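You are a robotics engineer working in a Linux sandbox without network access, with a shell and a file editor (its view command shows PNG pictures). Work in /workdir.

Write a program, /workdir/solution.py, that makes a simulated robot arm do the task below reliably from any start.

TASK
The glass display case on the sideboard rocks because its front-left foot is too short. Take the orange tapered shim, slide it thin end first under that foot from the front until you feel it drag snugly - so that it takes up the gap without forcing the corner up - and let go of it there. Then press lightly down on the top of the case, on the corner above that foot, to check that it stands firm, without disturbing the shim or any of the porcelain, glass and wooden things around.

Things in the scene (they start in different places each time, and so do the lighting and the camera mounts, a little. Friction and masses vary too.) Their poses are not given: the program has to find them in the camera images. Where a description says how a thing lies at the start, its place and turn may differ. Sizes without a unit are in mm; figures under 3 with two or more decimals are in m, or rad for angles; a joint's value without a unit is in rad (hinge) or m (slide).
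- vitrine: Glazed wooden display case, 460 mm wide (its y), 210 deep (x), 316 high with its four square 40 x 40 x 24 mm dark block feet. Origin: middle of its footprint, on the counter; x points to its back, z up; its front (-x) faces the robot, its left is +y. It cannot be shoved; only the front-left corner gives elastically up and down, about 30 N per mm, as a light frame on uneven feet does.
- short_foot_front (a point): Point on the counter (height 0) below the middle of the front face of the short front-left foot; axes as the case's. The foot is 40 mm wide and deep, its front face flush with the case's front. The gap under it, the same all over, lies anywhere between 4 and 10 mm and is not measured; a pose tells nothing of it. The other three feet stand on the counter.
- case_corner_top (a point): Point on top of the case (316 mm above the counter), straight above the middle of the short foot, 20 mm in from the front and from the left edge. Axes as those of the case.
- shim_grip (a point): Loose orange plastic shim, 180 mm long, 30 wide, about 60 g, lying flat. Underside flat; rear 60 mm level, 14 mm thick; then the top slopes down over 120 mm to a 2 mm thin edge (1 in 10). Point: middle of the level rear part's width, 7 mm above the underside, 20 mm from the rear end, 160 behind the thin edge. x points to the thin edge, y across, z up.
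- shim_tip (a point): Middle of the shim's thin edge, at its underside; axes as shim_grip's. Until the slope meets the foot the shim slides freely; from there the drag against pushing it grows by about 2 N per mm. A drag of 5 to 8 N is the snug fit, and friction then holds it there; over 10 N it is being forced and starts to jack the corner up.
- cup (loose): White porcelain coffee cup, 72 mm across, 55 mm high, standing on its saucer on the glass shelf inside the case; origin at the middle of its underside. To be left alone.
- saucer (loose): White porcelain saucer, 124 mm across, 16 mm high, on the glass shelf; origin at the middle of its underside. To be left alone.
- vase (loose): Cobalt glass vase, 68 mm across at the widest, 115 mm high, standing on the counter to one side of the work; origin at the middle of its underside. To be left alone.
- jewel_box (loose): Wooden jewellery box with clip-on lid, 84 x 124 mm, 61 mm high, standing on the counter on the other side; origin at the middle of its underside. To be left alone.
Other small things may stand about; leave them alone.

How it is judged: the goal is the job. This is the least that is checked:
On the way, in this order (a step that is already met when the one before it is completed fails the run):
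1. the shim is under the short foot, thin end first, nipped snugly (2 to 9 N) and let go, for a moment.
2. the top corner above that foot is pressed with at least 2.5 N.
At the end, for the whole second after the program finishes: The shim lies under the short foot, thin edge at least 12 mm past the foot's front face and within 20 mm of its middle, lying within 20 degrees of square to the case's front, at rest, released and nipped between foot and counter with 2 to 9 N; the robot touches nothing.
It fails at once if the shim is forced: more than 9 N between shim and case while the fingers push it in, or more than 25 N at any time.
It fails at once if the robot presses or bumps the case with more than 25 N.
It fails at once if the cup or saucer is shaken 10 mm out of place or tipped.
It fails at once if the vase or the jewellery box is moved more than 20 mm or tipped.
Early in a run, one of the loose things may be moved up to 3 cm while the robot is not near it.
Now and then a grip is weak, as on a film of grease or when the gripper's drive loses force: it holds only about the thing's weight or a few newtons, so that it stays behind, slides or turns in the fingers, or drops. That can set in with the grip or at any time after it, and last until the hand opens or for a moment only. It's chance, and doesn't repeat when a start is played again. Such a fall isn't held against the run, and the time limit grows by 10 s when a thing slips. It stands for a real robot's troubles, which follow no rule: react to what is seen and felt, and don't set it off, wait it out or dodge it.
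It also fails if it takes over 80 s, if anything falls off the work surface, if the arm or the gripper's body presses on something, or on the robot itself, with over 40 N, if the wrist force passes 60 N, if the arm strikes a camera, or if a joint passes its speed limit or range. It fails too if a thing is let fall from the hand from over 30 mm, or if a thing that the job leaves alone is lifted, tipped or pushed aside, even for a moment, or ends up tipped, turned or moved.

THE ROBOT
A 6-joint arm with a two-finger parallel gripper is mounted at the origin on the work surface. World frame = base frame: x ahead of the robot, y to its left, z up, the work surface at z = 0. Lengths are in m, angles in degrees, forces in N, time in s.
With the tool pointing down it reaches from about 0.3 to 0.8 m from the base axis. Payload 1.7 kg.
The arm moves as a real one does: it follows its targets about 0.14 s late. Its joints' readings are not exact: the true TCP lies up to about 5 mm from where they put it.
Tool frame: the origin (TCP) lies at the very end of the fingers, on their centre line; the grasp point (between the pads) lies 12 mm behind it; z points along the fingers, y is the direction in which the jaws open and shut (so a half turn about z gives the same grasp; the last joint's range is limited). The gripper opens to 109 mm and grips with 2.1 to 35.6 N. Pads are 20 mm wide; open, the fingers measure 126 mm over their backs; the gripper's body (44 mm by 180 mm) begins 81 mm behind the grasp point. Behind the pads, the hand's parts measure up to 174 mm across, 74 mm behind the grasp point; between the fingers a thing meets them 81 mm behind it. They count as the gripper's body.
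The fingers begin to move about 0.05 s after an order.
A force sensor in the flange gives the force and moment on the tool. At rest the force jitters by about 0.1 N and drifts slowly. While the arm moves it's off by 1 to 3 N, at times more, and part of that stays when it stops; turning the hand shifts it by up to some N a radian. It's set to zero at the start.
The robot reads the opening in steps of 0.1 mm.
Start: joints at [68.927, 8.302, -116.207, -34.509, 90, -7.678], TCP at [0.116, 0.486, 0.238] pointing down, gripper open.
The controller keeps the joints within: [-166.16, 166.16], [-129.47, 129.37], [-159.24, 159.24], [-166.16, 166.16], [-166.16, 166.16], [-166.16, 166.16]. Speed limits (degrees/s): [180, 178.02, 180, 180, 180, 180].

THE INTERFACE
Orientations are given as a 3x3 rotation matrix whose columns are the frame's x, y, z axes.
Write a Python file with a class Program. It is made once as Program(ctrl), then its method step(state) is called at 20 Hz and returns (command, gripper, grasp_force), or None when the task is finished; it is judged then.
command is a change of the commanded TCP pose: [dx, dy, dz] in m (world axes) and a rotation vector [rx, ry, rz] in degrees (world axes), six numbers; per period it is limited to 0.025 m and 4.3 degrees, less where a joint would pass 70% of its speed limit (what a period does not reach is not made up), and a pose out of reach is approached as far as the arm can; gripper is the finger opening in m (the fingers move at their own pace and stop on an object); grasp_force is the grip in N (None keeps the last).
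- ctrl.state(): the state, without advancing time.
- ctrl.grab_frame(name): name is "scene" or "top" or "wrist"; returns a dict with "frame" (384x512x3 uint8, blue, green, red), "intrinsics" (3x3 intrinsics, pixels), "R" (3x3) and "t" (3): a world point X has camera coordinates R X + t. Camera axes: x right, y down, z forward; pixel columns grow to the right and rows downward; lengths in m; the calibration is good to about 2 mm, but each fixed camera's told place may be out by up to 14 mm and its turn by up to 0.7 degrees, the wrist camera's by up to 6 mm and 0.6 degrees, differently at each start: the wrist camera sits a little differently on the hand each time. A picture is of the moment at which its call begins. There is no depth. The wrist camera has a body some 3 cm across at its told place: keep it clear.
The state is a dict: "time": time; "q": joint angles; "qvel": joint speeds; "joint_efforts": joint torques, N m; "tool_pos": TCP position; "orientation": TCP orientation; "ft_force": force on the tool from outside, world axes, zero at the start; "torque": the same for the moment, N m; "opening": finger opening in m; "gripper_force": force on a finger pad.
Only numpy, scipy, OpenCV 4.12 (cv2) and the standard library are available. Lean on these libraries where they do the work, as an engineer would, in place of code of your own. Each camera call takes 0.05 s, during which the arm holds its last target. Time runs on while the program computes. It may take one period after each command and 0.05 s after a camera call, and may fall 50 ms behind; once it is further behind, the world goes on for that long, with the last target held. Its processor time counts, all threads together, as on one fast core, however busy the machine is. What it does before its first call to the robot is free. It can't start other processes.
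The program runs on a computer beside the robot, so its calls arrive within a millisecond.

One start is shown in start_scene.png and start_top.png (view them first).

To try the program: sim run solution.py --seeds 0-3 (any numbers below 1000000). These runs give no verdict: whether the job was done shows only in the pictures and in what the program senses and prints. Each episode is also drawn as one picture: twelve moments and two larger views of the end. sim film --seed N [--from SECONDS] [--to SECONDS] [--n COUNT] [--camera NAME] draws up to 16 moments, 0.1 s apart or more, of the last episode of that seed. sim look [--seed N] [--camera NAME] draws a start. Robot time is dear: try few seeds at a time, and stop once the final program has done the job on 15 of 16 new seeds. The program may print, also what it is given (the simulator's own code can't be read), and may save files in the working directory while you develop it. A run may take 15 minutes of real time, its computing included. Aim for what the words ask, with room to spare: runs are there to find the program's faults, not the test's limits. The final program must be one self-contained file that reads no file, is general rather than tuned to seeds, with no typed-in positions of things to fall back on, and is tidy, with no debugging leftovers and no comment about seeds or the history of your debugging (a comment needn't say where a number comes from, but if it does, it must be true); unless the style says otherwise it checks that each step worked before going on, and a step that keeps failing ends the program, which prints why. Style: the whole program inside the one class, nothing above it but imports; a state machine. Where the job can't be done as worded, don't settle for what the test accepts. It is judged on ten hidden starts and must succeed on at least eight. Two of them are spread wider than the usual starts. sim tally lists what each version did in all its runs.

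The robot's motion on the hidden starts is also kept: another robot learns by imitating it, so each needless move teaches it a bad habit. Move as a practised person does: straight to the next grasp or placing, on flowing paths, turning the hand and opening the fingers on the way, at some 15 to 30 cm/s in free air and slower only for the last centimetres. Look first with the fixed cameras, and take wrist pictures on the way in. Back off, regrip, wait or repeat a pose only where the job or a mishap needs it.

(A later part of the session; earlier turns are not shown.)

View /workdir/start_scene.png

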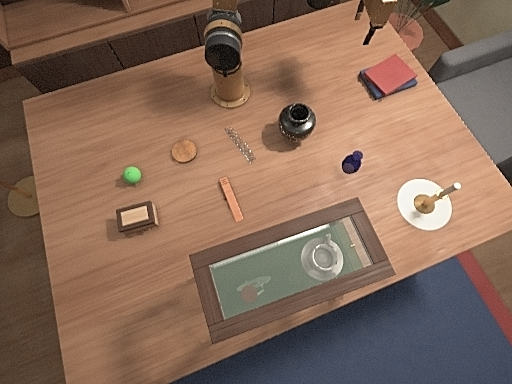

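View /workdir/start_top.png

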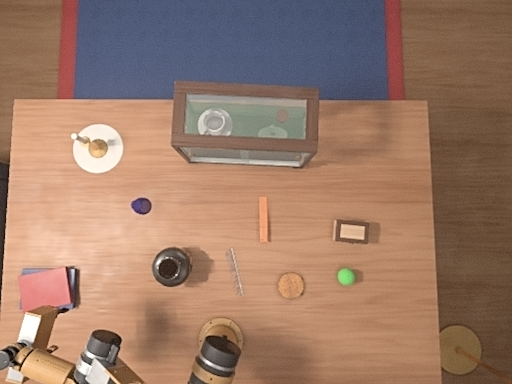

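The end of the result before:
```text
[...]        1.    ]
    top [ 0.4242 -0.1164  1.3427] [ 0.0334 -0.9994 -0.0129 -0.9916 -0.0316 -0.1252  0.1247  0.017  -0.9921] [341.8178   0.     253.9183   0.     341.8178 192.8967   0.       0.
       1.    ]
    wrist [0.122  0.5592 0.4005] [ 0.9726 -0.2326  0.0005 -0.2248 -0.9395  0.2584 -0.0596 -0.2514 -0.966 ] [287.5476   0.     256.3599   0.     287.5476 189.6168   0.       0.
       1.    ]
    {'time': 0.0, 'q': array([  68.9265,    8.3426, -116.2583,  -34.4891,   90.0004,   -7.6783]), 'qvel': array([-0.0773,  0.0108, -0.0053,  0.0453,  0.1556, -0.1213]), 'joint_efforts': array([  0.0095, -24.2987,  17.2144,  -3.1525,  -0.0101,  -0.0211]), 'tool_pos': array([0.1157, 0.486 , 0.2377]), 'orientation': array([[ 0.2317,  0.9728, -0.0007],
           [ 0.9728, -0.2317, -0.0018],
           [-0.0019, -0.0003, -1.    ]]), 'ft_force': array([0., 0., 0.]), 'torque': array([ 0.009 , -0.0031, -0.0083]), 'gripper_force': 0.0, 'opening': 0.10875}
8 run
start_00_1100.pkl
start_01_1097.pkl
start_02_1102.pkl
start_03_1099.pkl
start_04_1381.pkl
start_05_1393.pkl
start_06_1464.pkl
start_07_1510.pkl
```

```bash
cd /workdir; cat > v.py <<'E'
import pickle,glob,cv2,numpy as np
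D=[pickle.load(open(f,'rb')) for f in sorted(glob.glob('data/start_*.pkl'))]
for n in ('top','scene'):
    ims=[cv2.resize(d[n]['frame'][(40 if n=='top' else 60):(340 if n=='top' else 360),60:460],None,fx=1.25,fy=1.25,interpolation=cv2.INTER_CUBIC) for d in D]
    cv2.imwrite('pics/m_%s.png'%n,np.vstack([np.hstack(ims[:4]),np.hstack(ims[4:8])]))
cv2.imwrite('pics/z.png',cv2.resize(D[0]['top']['frame'][60:300,120:400],None,fx=5,fy=5,interpolation=cv2.INTER_CUBIC))
E
python3 v.py
```

View /workdir/pics/m_top.png

View /workdir/pics/m_scene.png

View /workdir/pics/z.png

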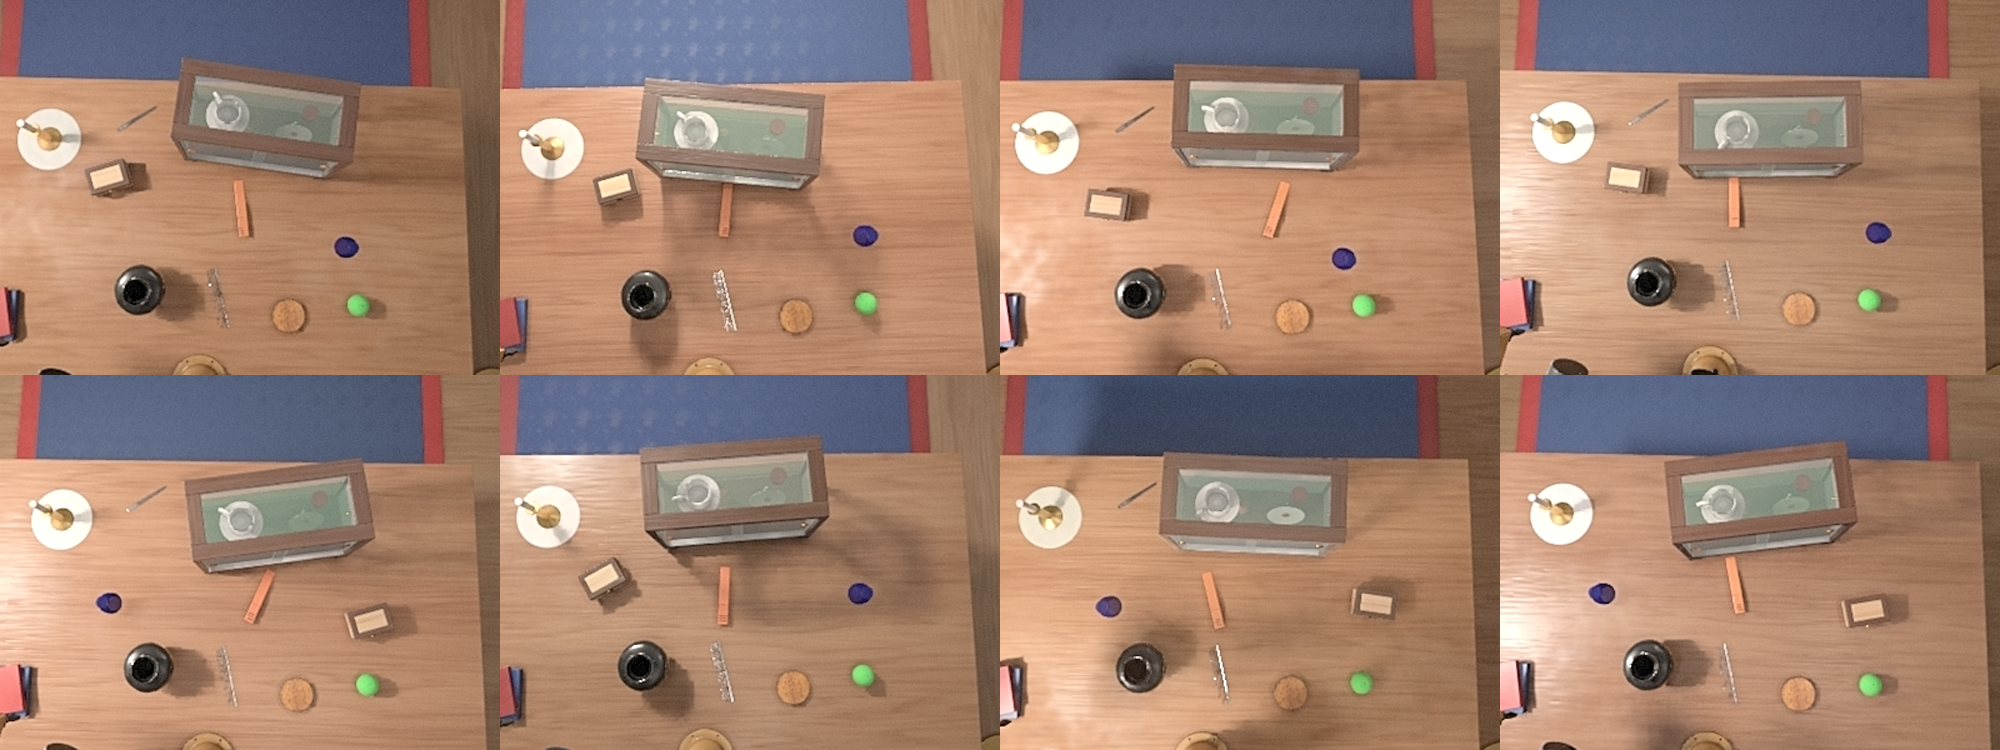

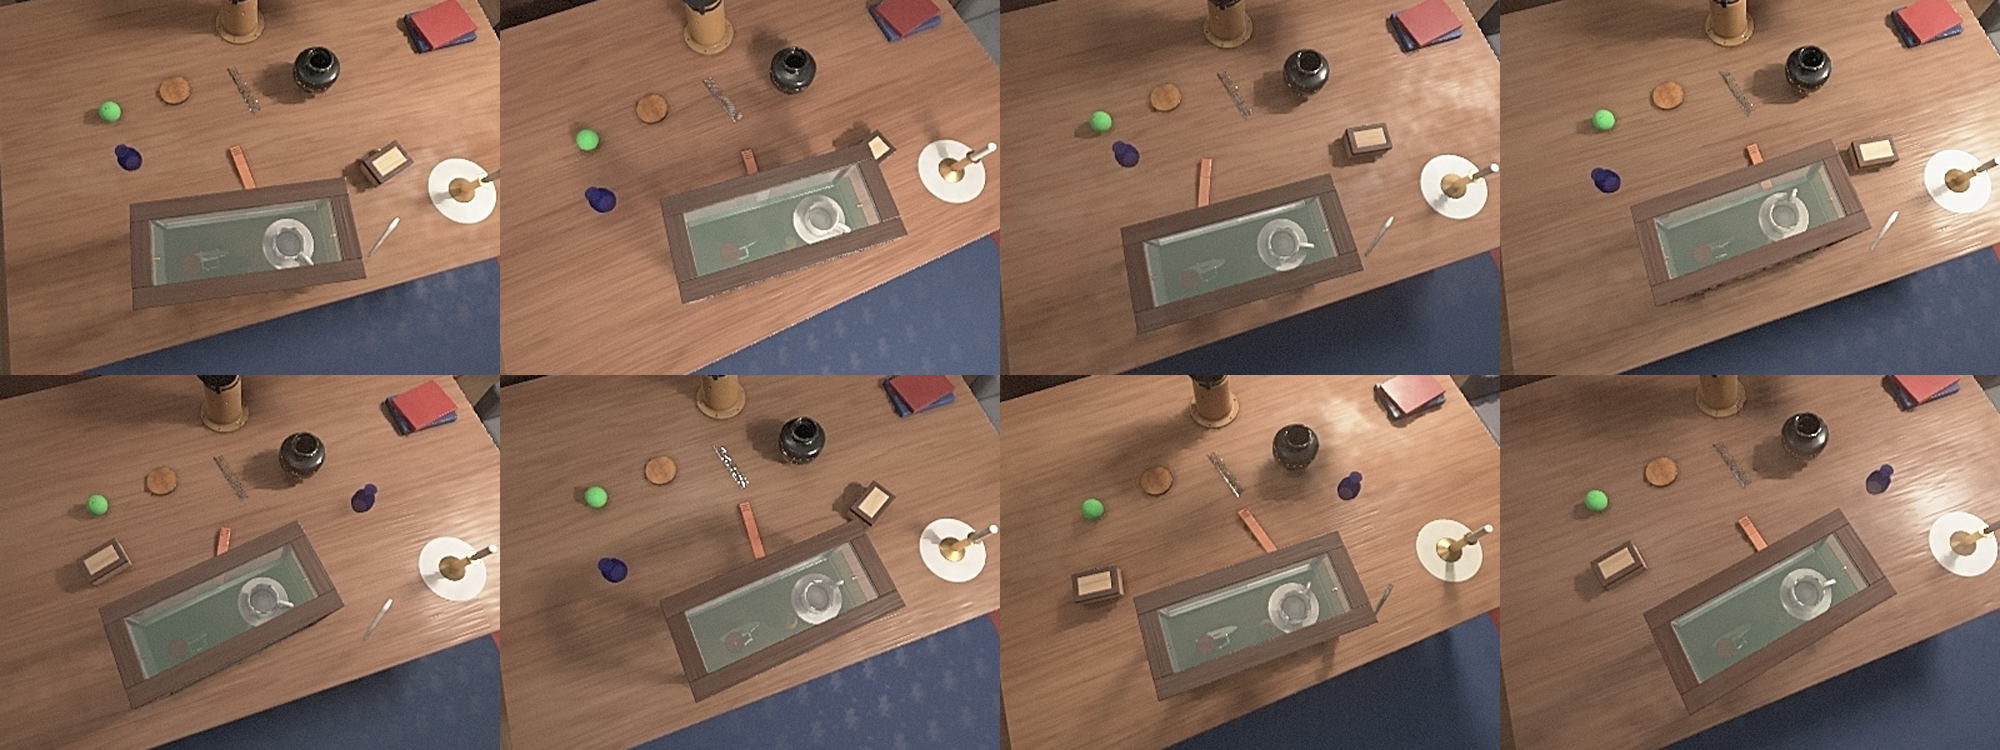

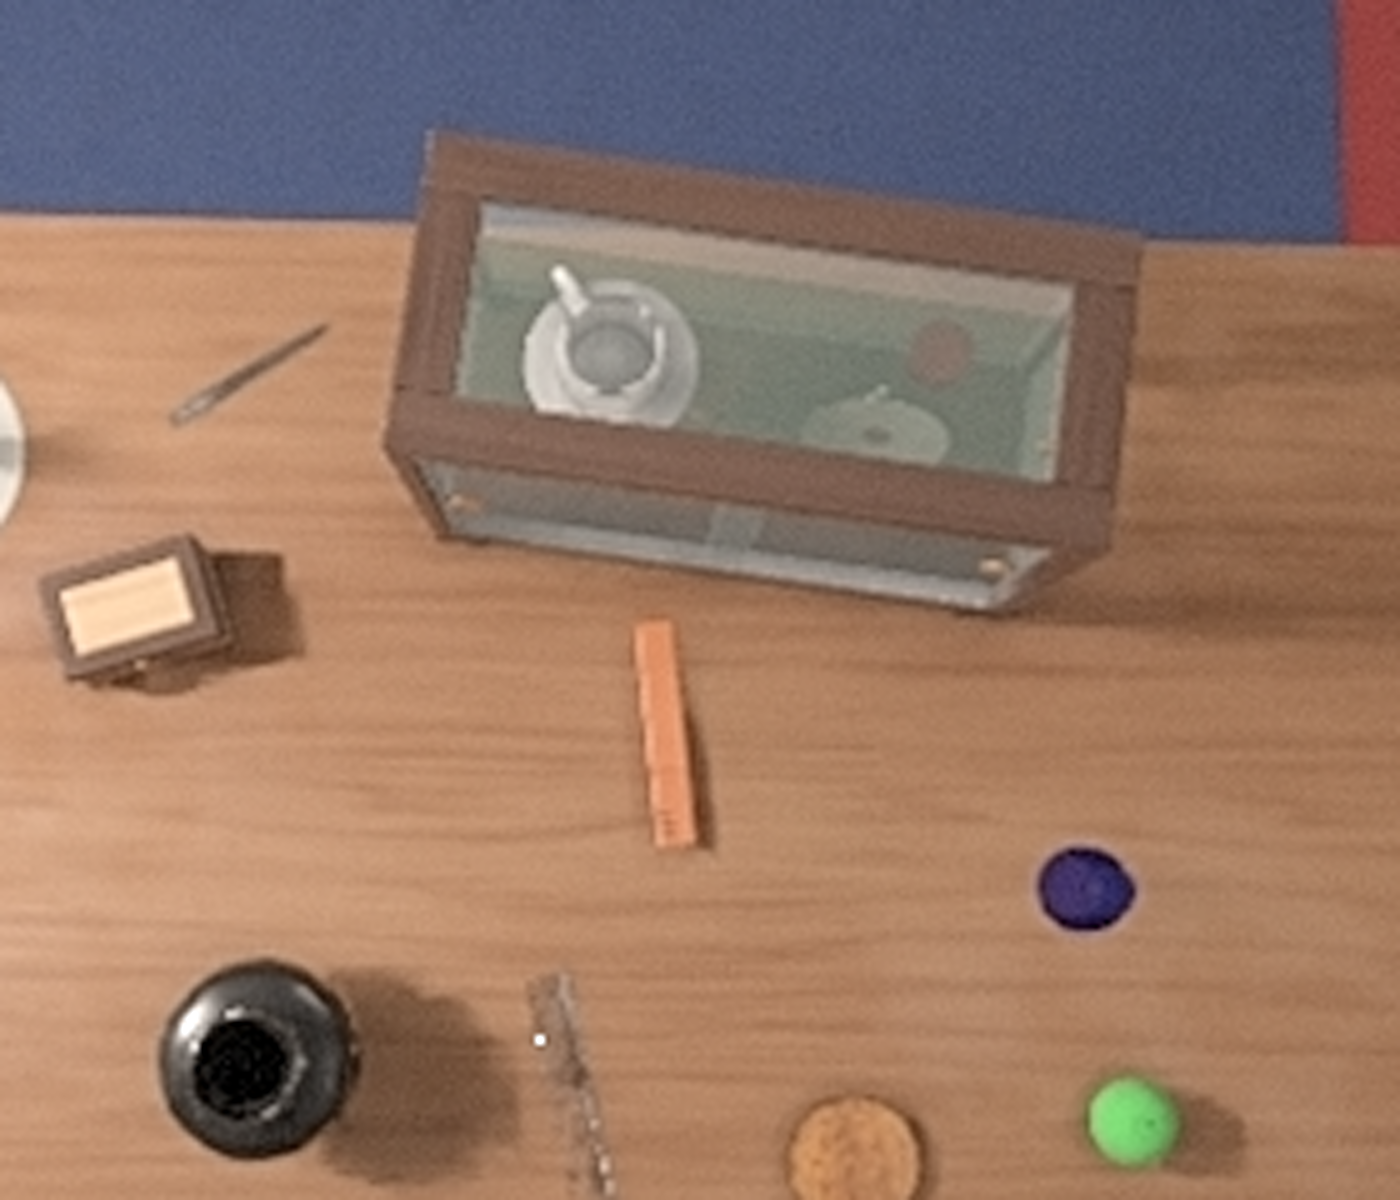

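```bash
cd /workdir; cat > p1.py <<'E'
import pickle,glob,cv2,numpy as np,time
D=[pickle.load(open(f,'rb')) for f in sorted(glob.glob('data/start_*.pkl'))]
def rect(f,z,x0=0.1,x1=1.0,y0=-0.6,y1=0.6,res=0.002):
    K,R,t=[np.array(f[k]) for k in('intrinsics','R','t')]
    A=np.array([[0,-res,x1],[-res,0,y1],[0,0,z],[0,0,1]])
    H=K@np.c_[R,t]@A
    return cv2.warpPerspective(f['frame'],H,(int((y1-y0)/res),int((x1-x0)/res)),flags=cv2.INTER_LINEAR|cv2.WARP_INVERSE_MAP)
rows=[]
for d in D[:1]+D[5:7]:
    a=rect(d['top'],0.316);b=rect(d['scene'],0.316);c=rect(d['top'],0.01)
    f=np.log(c.astype(np.float32)+8)
    o=f[...,2]-f[...,1]
    rows.append(np.hstack([a,b,cv2.cvtColor(np.clip(o*400,0,255).astype(np.uint8),cv2.COLOR_GRAY2BGR)]))
cv2.imwrite('pics/z.png',np.vstack(rows))
E
python3 p1.py
```

View /workdir/pics/z.png

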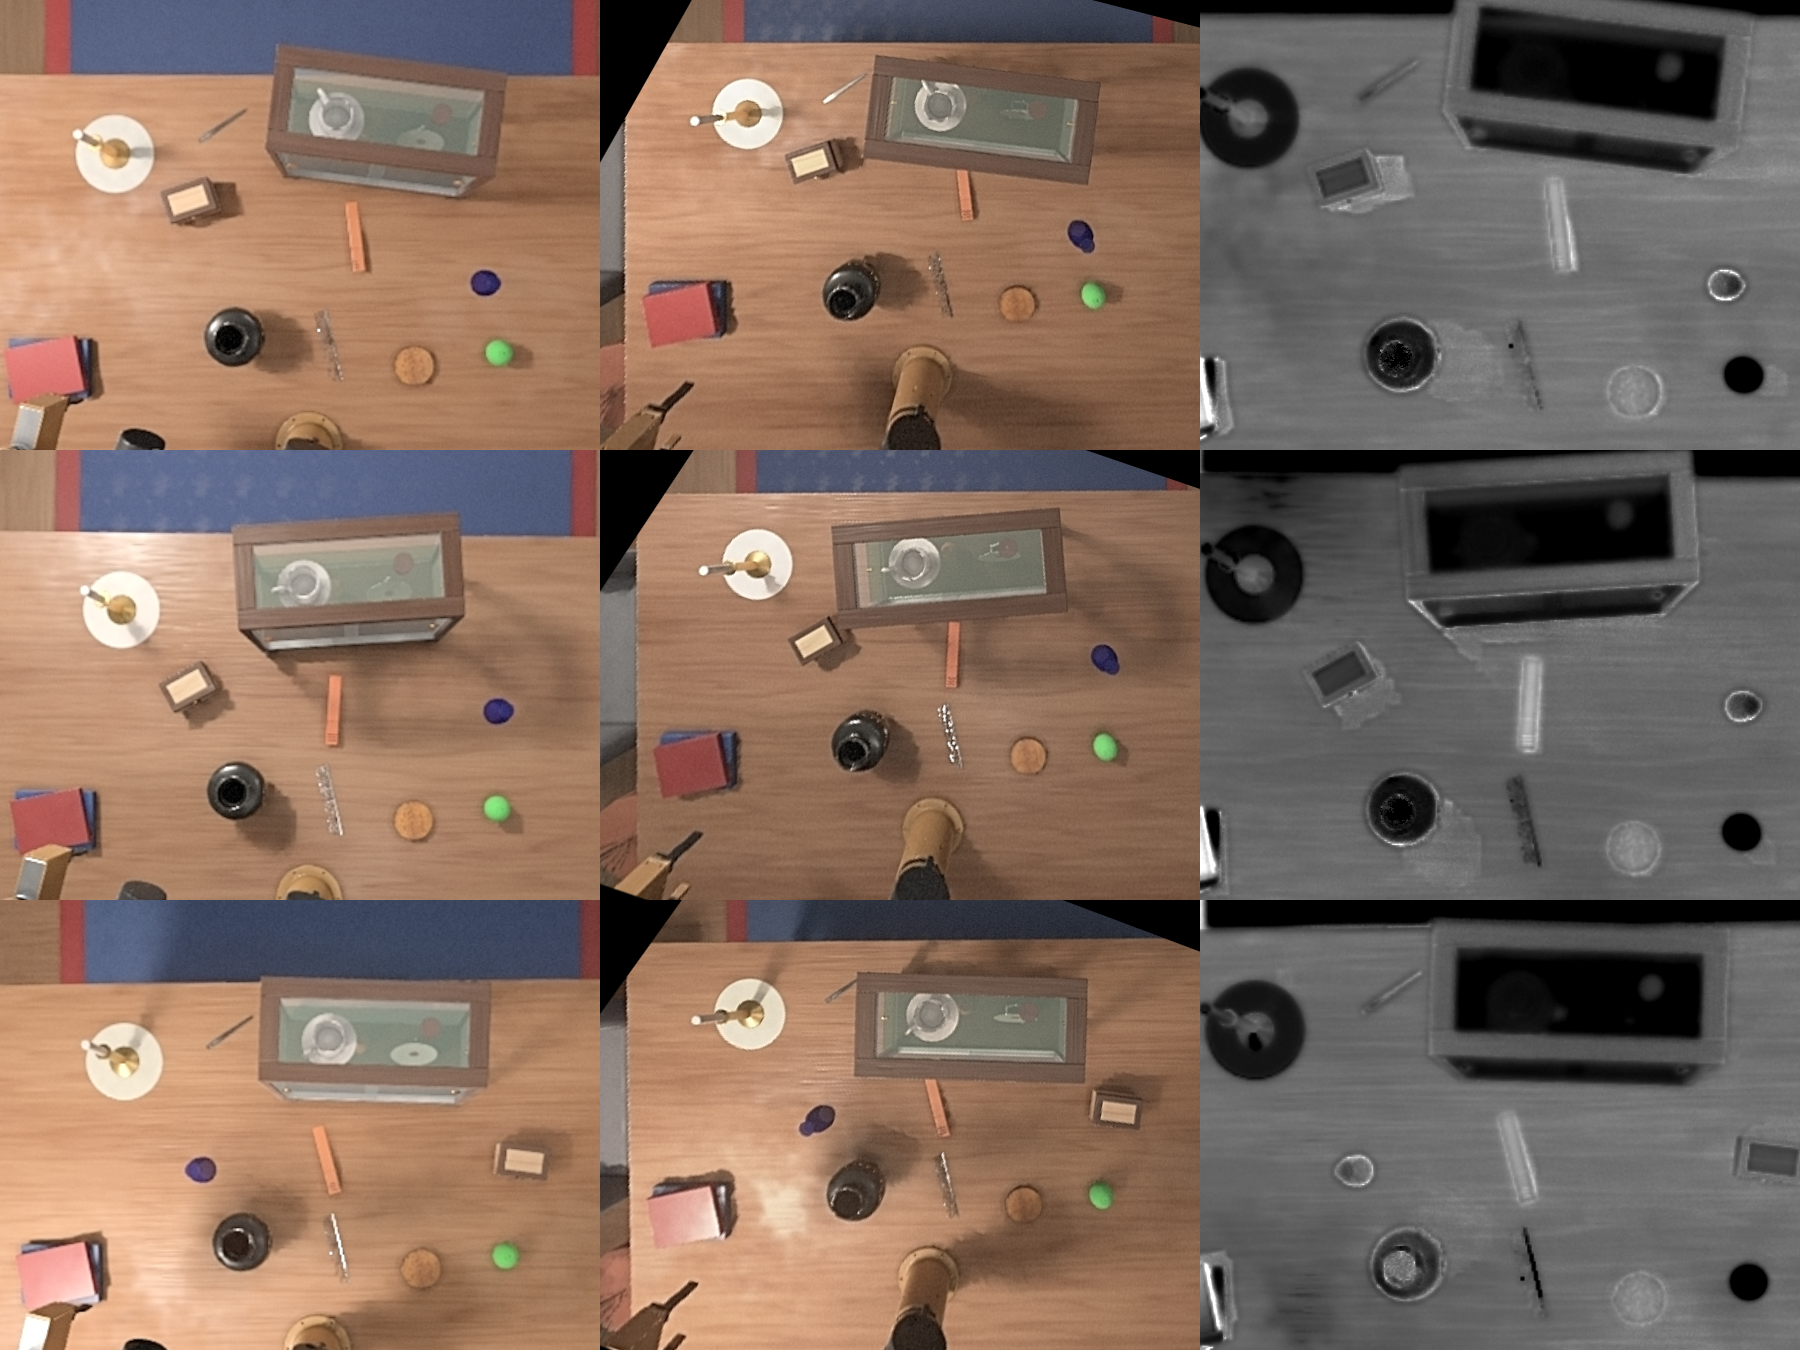

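```bash
cd /workdir; cat > per.py <<'E'
import cv2,numpy as np
def plan(f,img,z,res=0.004):
    x0,y0,n,m=0.1,-0.6,int(0.9/res),int(1.2/res)
    A=np.array([[res,0,x0],[0,res,y0],[0,0,z],[0,0,1]])
    H=np.array(f['intrinsics'])@np.c_[np.array(f['R']),np.array(f['t'])]@A
    return cv2.warpPerspective(img,H,(n,m),flags=cv2.INTER_LINEAR|cv2.WARP_INVERSE_MAP,borderMode=cv2.BORDER_REPLICATE),np.array([x0,y0])
def search(P,org,inner,outer,angles,res=0.004):
    best=(-1e9,None)
    r=int(np.hypot(*outer)/2/res)+2
    X,Y=np.meshgrid(np.arange(-r,r+1,dtype=np.float32)*res,np.arange(-r,r+1,dtype=np.float32)*res)
    for a in angles:
        u,v=abs(X*np.cos(a)+Y*np.sin(a)),abs(Y*np.cos(a)-X*np.sin(a))
        i,o=[np.clip((s[0]/2-u)/res+.5,0,1)*np.clip((s[1]/2-v)/res+.5,0,1) for s in(inner,outer)]
        k=i/i.sum()-(o-i)/(o-i).sum()
        S=cv2.filter2D(P,-1,k.astype(np.float32),borderType=cv2.BORDER_REPLICATE)
        _,m,_,l=cv2.minMaxLoc(S)
        if m>best[0]:best=(m,np.r_[org+np.array(l)*res,a])
    return best
def case(f):
    g=np.log(f['frame'].astype(np.float32)+8); o=np.clip((0.22-(g[...,2]-g[...,1]))/0.14,0,1)
    P,org=plan(f,o,0.316)
    return search(P,org,(0.13,0.38),(0.21,0.46),np.radians(np.arange(-40,41,2)))
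def shim(f):
    g=f['frame'].astype(np.float32); o=np.clip(g[...,2]-g[...,1],40,100)
    P,org=plan(f,o,0.01)
    return search(P,org,(0.18,0.03),(0.204,0.06),np.radians(np.arange(-90,90,3)))
if __name__=='__main__':
    import pickle,glob,time
    np.set_printoptions(precision=3,suppress=True)
    for fn in sorted(glob.glob('data/start_*.pkl')):
        d=pickle.load(open(fn,'rb'));t=time.process_time()
        print(case(d['top']),case(d['scene']),shim(d['top']),time.process_time()-t)
E
python3 per.py
cat > ex.py <<'E'
import numpy as np, pickle, os, cv2
from scipy.spatial.transform import Rotation as Ro
E
sed -n '2,/^if __name/p' per.py | sed '$d' >> ex.py
cat >> ex.py <<'E'
def ori(yaw,tilt):
    return Ro.from_euler('ZY',[yaw,-tilt]).as_matrix()@np.diag([1,-1,-1])
class Program:
    def __init__(s, ctrl):
        s.c=ctrl; s.g=s.run(); s.log=[]; s.fr=[]; s.grip=0.06; s.force=20
    def step(s, st):
        s.st=st; s.log.append(dict(st,cmd=getattr(s,'p',None)))
        try: return next(s.g)
        except StopIteration:
            pickle.dump((s.log,s.fr),open('/workdir/data/ex_%d.pkl'%os.getpid(),'wb')); return None
    def go(s,p,R,T,every=0):
        p0,R0=s.p.copy(),s.R.copy(); rv=Ro.from_matrix(R@R0.T).as_rotvec(); n=int(T*20)
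        for i in range(1,n+1):
            u=i/n;u=u*u*(3-2*u)
            pn=p0+(np.array(p)-p0)*u;Rn=Ro.from_rotvec(rv*u).as_matrix()@R0
            c=np.r_[pn-s.p,np.degrees(Ro.from_matrix(Rn@s.R.T).as_rotvec())];s.p,s.R=pn,Rn
            if every and i%every==0: s.snap()
            yield c,s.grip,s.force
    def snap(s):
        f=s.c.grab_frame('wrist');f['st']=s.st;s.fr.append(f)
    def run(s):
        s.p=np.array(s.st['tool_pos']);s.R=np.array(s.st['orientation'])
        top=s.c.grab_frame('top');sc=s.c.grab_frame('scene');s.fr+=[top,sc]
        c=(case(top)[1]+case(sc)[1])/2;h=shim(top)[1];print(c,h)
        g=h[:2]-0.07*np.array([np.cos(h[2]),np.sin(h[2])])
        ex=np.array([np.cos(c[2]),np.sin(c[2])]);ey=np.array([-ex[1],ex[0]])
        foot=c[:2]-0.105*ex+0.21*ey;print(foot)
        T=np.radians(18)
        yield from s.go(np.r_[foot-0.22*ex,0.2],ori(c[2],T),2.2,10)
        yield from s.go(np.r_[g,0.14],ori(h[2],T),1.2,8)
        yield from s.go(np.r_[g,0.04],ori(h[2],T),1.0,10)
        yield from s.go(s.p,s.R,0.5,10)
        yield from s.go(np.r_[foot-0.19*ex,0.04],ori(c[2],T),1.2,12)
        yield from s.go(s.p,s.R,0.5,10)
        yield from s.go(np.r_[foot-0.16*ex,0.04],s.R,1.5)
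        yield from s.go(np.r_[foot-0.15*ex,0.04],s.R,2)
        yield from s.go(s.p,s.R,0.5,10)
        yield from s.go(np.r_[foot-0.15*ex,0.36],ori(c[2],T),1.5,10)
        yield from s.go(np.r_[foot+0.02*ex,0.36],ori(c[2],0),1.2,12)
        yield from s.go(s.p,s.R,0.5,10)
E
sim run ex.py --seeds 0
```

```text
(0.9108794331550598, array([ 0.776, -0.172, -0.14 ])) (0.9231080412864685, array([ 0.76 , -0.164, -0.105])) (20.927038192749023, array([ 0.552, -0.116,  0.105])) 0.483341053
(0.6739590764045715, array([ 0.712, -0.072, -0.105])) (0.8460304141044617, array([ 0.732, -0.088, -0.105])) (17.068252563476562, array([ 0.524, -0.04 , -0.105])) 0.46340121700000003
(0.9039446115493774, array([ 0.772, -0.176, -0.035])) (0.8657942414283752, array([ 0.756, -0.18 , -0.035])) (20.614442825317383, array([ 0.54 , -0.224, -0.367])) 0.4529815290000001
(0.9380311369895935, array([ 0.72 , -0.164,  0.035])) (0.9223146438598633, array([ 0.72 , -0.152,  0.035])) (24.67397117614746, array([ 0.528, -0.072,  0.052])) 0.4448601219999999
(0.9164236783981323, array([ 0.696, -0.184,  0.14 ])) (0.8934288024902344, array([ 0.704, -0.188,  0.14 ])) (26.869897842407227, array([ 0.496, -0.148, -0.419])) 0.44820800500000013
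(0.8238897323608398, array([ 0.756, -0.096,  0.07 ])) (0.8924610018730164, array([ 0.764, -0.1  ,  0.07 ])) (27.835826873779297, array([ 0.492, -0.056, -0.052])) 0.45195720800000005
(0.864677369594574, array([ 0.736, -0.148, -0.035])) (0.8476458191871643, array([ 0.748, -0.144, -0.035])) (19.048086166381836, array([ 0.488, -0.032,  0.262])) 0.4574935329999996
(0.9403426051139832, array([ 0.74 , -0.132,  0.14 ])) (0.9300975799560547, array([ 0.74 , -0.128,  0.14 ])) (24.333127975463867, array([ 0.532, -0.072,  0.209])) 0.45453407900000053
seed 0: ran (16.62 s, 0.42 s of it while the program computed)
  peaks (forces smoothed over 0.04 s; joint_speed as a share of its limit): {'wrist_N': 1.3, 'joint_speed': 0.45}
  printed:
    [ 0.764      -0.18       -0.03490659] [ 0.54       -0.224      -0.36651914]
    [0.66639286 0.03353652]
seed 0 drawn, picture: /workdir/pics/film_9_0.png
1 run
```

View /workdir/pics/film_9_0.png

```bash
cd /workdir; cat > v2.py <<'E'
import pickle,glob,cv2,numpy as np
log,fr=pickle.load(open(sorted(glob.glob('data/ex_*.pkl'))[-1],'rb'))
ims=[f['frame'] for f in fr[2:]]
print(len(ims))
while len(ims)%4: ims.append(ims[0]*0)
cv2.imwrite('pics/z.png',np.vstack([np.hstack(ims[i:i+4]) for i in range(0,len(ims),4)]))
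np.set_printoptions(precision=4,suppress=True,linewidth=200)
for s in log[::4]: print('%.2f'%s['time'],s['tool_pos'],None if s['cmd'] is None else np.round((s['tool_pos']-s['cmd'])*1000,2),np.round(s['ft_force'],2),np.round(s['q'],1))
E
python3 v2.py
```

View /workdir/pics/z.png

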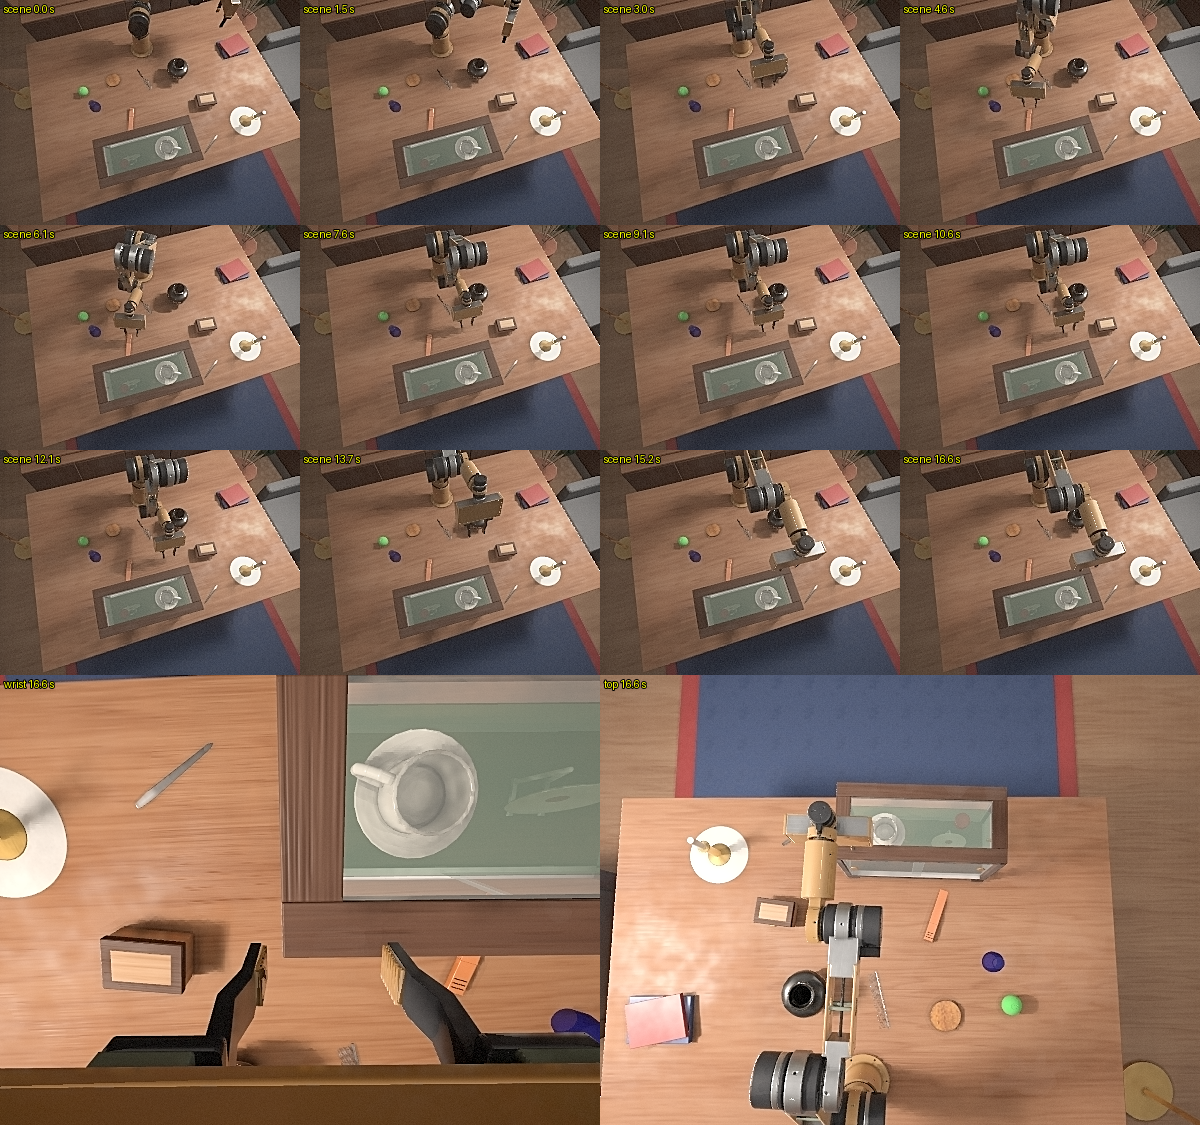

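```text
20
0.00 [0.1157 0.486  0.2377] None [0. 0. 0.] [  68.9    8.3 -116.3  -34.5   90.    -7.7]
0.72 [0.1167 0.4858 0.2397] [-6.7  10.19  2.9 ] [-0.87  0.49 -0.29] [  68.8    8.1 -116.3  -34.5   90.    -7.6]
0.92 [0.1294 0.4684 0.2375] [-15.13  21.14   3.1 ] [-0.28  0.04 -1.26] [  66.8    6.2 -119.6  -36.5   89.6   -6.6]
1.17 [0.1561 0.4334 0.2354] [-20.01  28.61   4.58] [ 1.18  0.66 -0.2 ] [  62.4    2.4 -125.7  -40.3   88.9   -4.8]
1.37 [0.1887 0.3897 0.2313] [-26.38  37.35   4.93] [ 1.95  2.17 -0.57] [  56.3   -1.5 -132.4  -44.7   88.1   -3.4]
1.62 [0.2387 0.3227 0.226 ] [-19.9   28.89   4.57] [ 4.24 -1.7   1.62] [  45.5   -6.  -140.8  -51.5   87.3   -2.6]
1.82 [0.2745 0.2758 0.2224] [-29.1   42.48   6.13] [ 4.4  -1.71  0.18] [  36.9   -7.2 -145.4  -57.2   87.2   -2.7]
2.02 [0.3197 0.2159 0.22  ] [-27.44  41.05   8.7 ] [ 6.06 -4.19  2.16] [  25.5   -6.3 -149.3  -65.1   87.5   -3.5]
2.27 [0.3639 0.1549 0.2141] [-22.17  32.52   7.2 ] [ 5.97 -4.26  3.14] [  14.2   -1.6 -151.1  -73.9   88.4   -4. ]
2.47 [0.3955 0.1085 0.2078] [-22.15  28.5    4.56] [ 6.93 -6.4   2.36] [   6.4    3.6 -150.9  -80.3   89.2   -3.7]
2.72 [0.4283 0.0634 0.2032] [-10.53  11.87   2.34] [ 7.89 -7.21  1.37] [  -0.4    9.2 -148.8  -85.3   90.    -2.5]
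2.92 [0.4418 0.0475 0.2024] [-4.7   6.25  2.35] [ 8.24 -8.54  2.64] [  -2.7   11.5 -147.5  -87.    90.3   -1.7]
3.12 [0.4468 0.0387 0.2005] [-1.84 15.24  4.99] [ 7.61 -8.05  2.49] [  -3.9   12.5 -147.1  -87.8   90.5   -1.5]
3.37 [0.4527 0.0016 0.1923] [-1.08 22.67  7.89] [  7.2  -10.91   2.61] [  -8.8   15.3 -147.1  -90.7   91.1   -3.4]
3.57 [ 0.4565 -0.0388  0.1815] [-4.09 40.01 11.52] [  7.19 -10.88   2.92] [ -14.1   18.6 -146.7  -93.5   91.8   -5.4]
3.82 [ 0.4643 -0.11    0.1625] [-3.05 26.66  6.98] [  8.88 -11.69   2.47] [ -22.6   24.6 -143.9  -96.3   92.6   -8. ]
4.02 [ 0.4694 -0.1522  0.1527] [-3.13 28.95  8.22] [ 6.53 -9.78  3.66] [ -27.1   28.1 -141.1  -97.    93.    -9.2]
4.27 [ 0.4741 -0.1936  0.1424] [-0.57  5.34  2.36] [  7.28 -12.85   2.9 ] [ -31.1   31.4 -137.7  -97.    93.2   -9.9]
4.47 [ 0.4748 -0.1978  0.1394] [0.14 1.09 9.78] [  6.81 -11.27   2.68] [ -31.5   32.2 -137.2  -97.3   93.3  -10. ]
4.67 [ 0.4758 -0.1985  0.1243] [ 1.19  0.46 19.48] [  6.92 -12.73   2.81] [ -31.5   35.9 -137.2 -101.1   93.3  -10. ]
4.92 [ 0.4746 -0.1977  0.0935] [-0.02  1.19 18.32] [  7.33 -11.75   3.81] [ -31.5   42.7 -137.1 -107.5   93.3  -10. ]
5.12 [ 0.4748 -0.1978  0.0668] [ 0.17  1.08 16.42] [  5.96 -11.91   2.57] [ -31.5   48.9 -136.2 -112.8   93.3  -10. ]
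5.37 [ 0.474  -0.1974  0.0419] [-0.63  1.56  1.87] [  6.79 -11.77   2.91] [ -31.5   54.3 -135.1 -116.9   93.3  -10. ]
5.57 [ 0.4749 -0.1983  0.0412] [0.24 0.59 1.16] [  6.72 -12.16   3.2 ] [ -31.6   54.8 -134.9 -117.5   93.3  -10.1]
5.77 [ 0.475  -0.1986  0.0414] [0.36 0.32 1.42] [  6.89 -11.89   2.77] [ -31.6   54.8 -134.9 -117.5   93.3  -10.1]
6.02 [ 0.4751 -0.1986  0.0414] [ 0.37 -4.43  1.44] [  6.79 -11.63   2.83] [ -31.6   54.8 -134.9 -117.6   93.3  -10.1]
6.22 [ 0.4762 -0.1875  0.0422] [  1.27 -25.93   2.22] [  6.7  -14.58   3.5 ] [ -30.4   55.  -135.6 -118.8   93.3   -9.9]
6.42 [ 0.4762 -0.1456  0.0414] [  0.87 -36.67   1.35] [  5.3  -11.46   1.97] [ -26.    55.8 -138.1 -121.9   92.9   -8.8]
6.67 [ 0.4767 -0.0863  0.041 ] [  0.92 -36.49   0.97] [  8.64 -11.76   2.71] [ -19.2   56.7 -140.6 -125.4   92.3   -6.9]
6.87 [ 0.4772 -0.0318  0.0409] [  0.98 -34.64   0.86] [ 7.49 -9.81  4.64] [ -12.6   57.3 -141.7 -127.    91.6   -4.6]
7.07 [0.477  0.0157 0.0408] [  0.48 -19.77   0.81] [ 6.89 -9.19  3.46] [  -6.6   57.3 -141.8 -127.3   90.9   -2.6]
7.32 [0.4757 0.0396 0.0405] [-0.83 -0.57  0.55] [ 7.58 -9.17  2.81] [  -3.5   57.3 -141.7 -127.2   90.5   -1.4]
7.52 [0.4759 0.04   0.0397] [-0.58 -0.21 -0.26] [ 7.6  -9.44  2.79] [  -3.4   57.3 -141.6 -126.9   90.4   -1.3]
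7.77 [0.4765 0.0403 0.0405] [-0.05  0.17  0.48] [ 7.62 -8.96  2.69] [  -3.4   57.2 -141.5 -126.8   90.4   -1.3]
7.97 [0.4769 0.0405 0.0407] [-1.09  0.42  0.68] [ 7.41 -9.06  2.71] [  -3.4   57.1 -141.5 -126.7   90.4   -1.3]
8.17 [0.4793 0.0405 0.0407] [-2.5   0.51  0.73] [ 6.82 -8.91  2.94] [  -3.3   57.  -141.  -126.1   90.4   -1.3]
8.37 [0.4837 0.0403 0.0408] [-3.37  0.55  0.82] [ 6.74 -9.62  2.85] [  -3.3   56.6 -140.2 -124.9   90.4   -1.3]
8.57 [0.4893 0.0401 0.0408] [-3.73  0.56  0.84] [ 7.27 -8.86  2.58] [  -3.3   56.2 -139.2 -123.5   90.4   -1.2]
8.77 [0.4952 0.0399 0.0409] [-3.55  0.55  0.85] [ 7.67 -8.87  2.57] [  -3.3   55.9 -138.1 -122.1   90.4   -1.2]
8.97 [0.5006 0.0397 0.0408] [-2.82  0.52  0.84] [ 6.49 -9.61  3.35] [  -3.3   55.6 -137.1 -120.7   90.4   -1.2]
9.17 [0.5046 0.0396 0.0409] [-1.5   0.48  0.85] [ 7.04 -8.97  2.83] [  -3.3   55.4 -136.3 -119.8   90.4   -1.2]
9.37 [0.5065 0.0395 0.0408] [-0.11  0.42  0.83] [ 7.28 -8.88  2.96] [  -3.3   55.3 -135.9 -119.3   90.4   -1.2]
9.57 [0.5068 0.0395 0.0407] [-0.31  0.45  0.73] [ 7.07 -8.96  3.06] [  -3.3   55.3 -135.9 -119.2   90.4   -1.2]
9.77 [0.5075 0.0395 0.0408] [-0.52  0.45  0.77] [ 6.73 -9.06  3.06] [  -3.3   55.3 -135.7 -119.1   90.4   -1.2]
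9.97 [0.5086 0.0395 0.0408] [-0.7   0.46  0.8 ] [ 6.51 -9.28  2.86] [  -3.3   55.2 -135.5 -118.8   90.4   -1.2]
10.17 [0.5099 0.0394 0.0408] [-0.81  0.46  0.8 ] [ 6.81 -8.63  3.11] [  -3.3   55.1 -135.3 -118.5   90.4   -1.2]
10.37 [0.5114 0.0394 0.0408] [-0.83  0.47  0.81] [ 6.87 -9.25  3.03] [  -3.2   55.1 -135.  -118.2   90.4   -1.2]
10.57 [0.5129 0.0393 0.0408] [-0.79  0.41  0.81] [ 6.87 -9.05  2.96] [  -3.2   55.  -134.7 -117.9   90.4   -1.2]
10.77 [0.5143 0.0392 0.0408] [-0.66  0.41  0.81] [ 6.72 -8.87  3.3 ] [  -3.2   55.  -134.5 -117.5   90.4   -1.2]
10.97 [0.5154 0.0392 0.0408] [-0.45  0.41  0.81] [ 6.98 -8.65  2.95] [  -3.2   54.9 -134.2 -117.3   90.4   -1.2]
11.17 [0.5162 0.0392 0.0408] [-0.18  0.4   0.8 ] [ 6.53 -8.83  2.71] [  -3.2   54.9 -134.1 -117.1   90.4   -1.2]
11.37 [0.5166 0.0392 0.0408] [0.12 0.38 0.82] [ 6.51 -8.92  2.71] [  -3.2   54.9 -134.  -117.    90.4   -1.2]
11.57 [0.5166 0.0392 0.0408] [0.14 0.39 0.8 ] [ 6.71 -8.82  2.69] [  -3.2   54.9 -134.  -117.    90.4   -1.2]
11.82 [0.5166 0.0392 0.0408] [0.14 0.39 0.8 ] [ 6.81 -8.99  2.43] [  -3.2   54.9 -134.  -117.    90.4   -1.2]
12.02 [0.5173 0.0391 0.0432] [  0.87   0.34 -12.3 ] [ 7.   -9.64  1.27] [  -3.2   54.3 -134.  -116.4   90.4   -1.2]
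12.22 [0.5181 0.0391 0.0676] [  1.57   0.31 -28.52] [ 7.3  -9.54  2.66] [  -3.2   48.9 -135.1 -112.1   90.4   -1.2]
12.47 [0.5191 0.039  0.119 ] [  2.63   0.24 -33.63] [ 6.68 -7.46  2.2 ] [  -3.2   37.5 -136.1 -101.9   90.4   -1.2]
12.67 [0.5162 0.0392 0.172 ] [ -0.3    0.41 -43.98] [ 5.99 -9.51  1.77] [  -3.2   25.1 -135.3  -88.3   90.4   -1.2]
12.92 [0.5174 0.0391 0.2527] [  0.93   0.35 -24.36] [ 7.31 -9.59  3.55] [  -3.2   10.4 -130.2  -69.2   90.4   -1.2]
13.12 [0.516  0.0392 0.2944] [ -0.47   0.42 -32.33] [ 6.43 -8.08  2.8 ] [  -3.2    4.1 -125.5  -57.7   90.4   -1.2]
13.32 [0.5163 0.0392 0.3399] [ -0.17   0.41 -16.04] [ 7.46 -9.43  3.15] [  -3.2   -0.7 -120.1  -47.7   90.4   -1.2]
13.57 [0.5161 0.0392 0.3605] [-3.69  0.53  0.47] [ 7.07 -8.63  2.35] [  -3.2   -2.4 -117.   -42.9   90.4   -1.2]
13.77 [0.5255 0.039  0.3636] [-17.51   1.19   3.59] [ 6.1  -8.98  3.77] [  -3.2   -1.  -114.1  -40.4   90.4   -1.1]
13.97 [0.5539 0.0382 0.3633] [-26.45   1.61   3.25] [ 5.6  -8.81  3.83] [  -3.1    4.  -106.1  -34.3   90.3   -1.1]
14.22 [0.5957 0.0366 0.3617] [-26.78   1.56   1.73] [ 6.96 -9.07  0.84] [ -3.   11.8 -93.2 -24.6  90.2  -1. ]
14.42 [0.635  0.0353 0.3637] [-24.87   1.52   3.73] [ 7.82 -9.05  0.66] [ -2.9  19.4 -79.4 -14.5  90.1  -0.9]
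14.62 [0.6685 0.034  0.3621] [-14.52   1.09   2.05] [ 7.41 -9.4   0.24] [ -2.8  27.  -65.7  -4.8  90.1  -0.8]
14.87 [0.6855 0.0334 0.3603] [-0.91  0.56  0.27] [ 7.2  -9.1  -0.47] [ -2.8  31.3 -57.6   0.8  90.   -0.8]
15.07 [0.686  0.0334 0.3621] [-0.35  0.57  2.13] [ 7.14 -8.79 -0.09] [ -2.8  31.4 -57.1   1.2  90.   -0.8]
15.32 [0.6863 0.0333 0.3614] [-0.03  0.5   1.38] [ 7.29 -9.17 -0.01] [ -2.8  31.5 -57.1   1.2  90.   -0.8]
```

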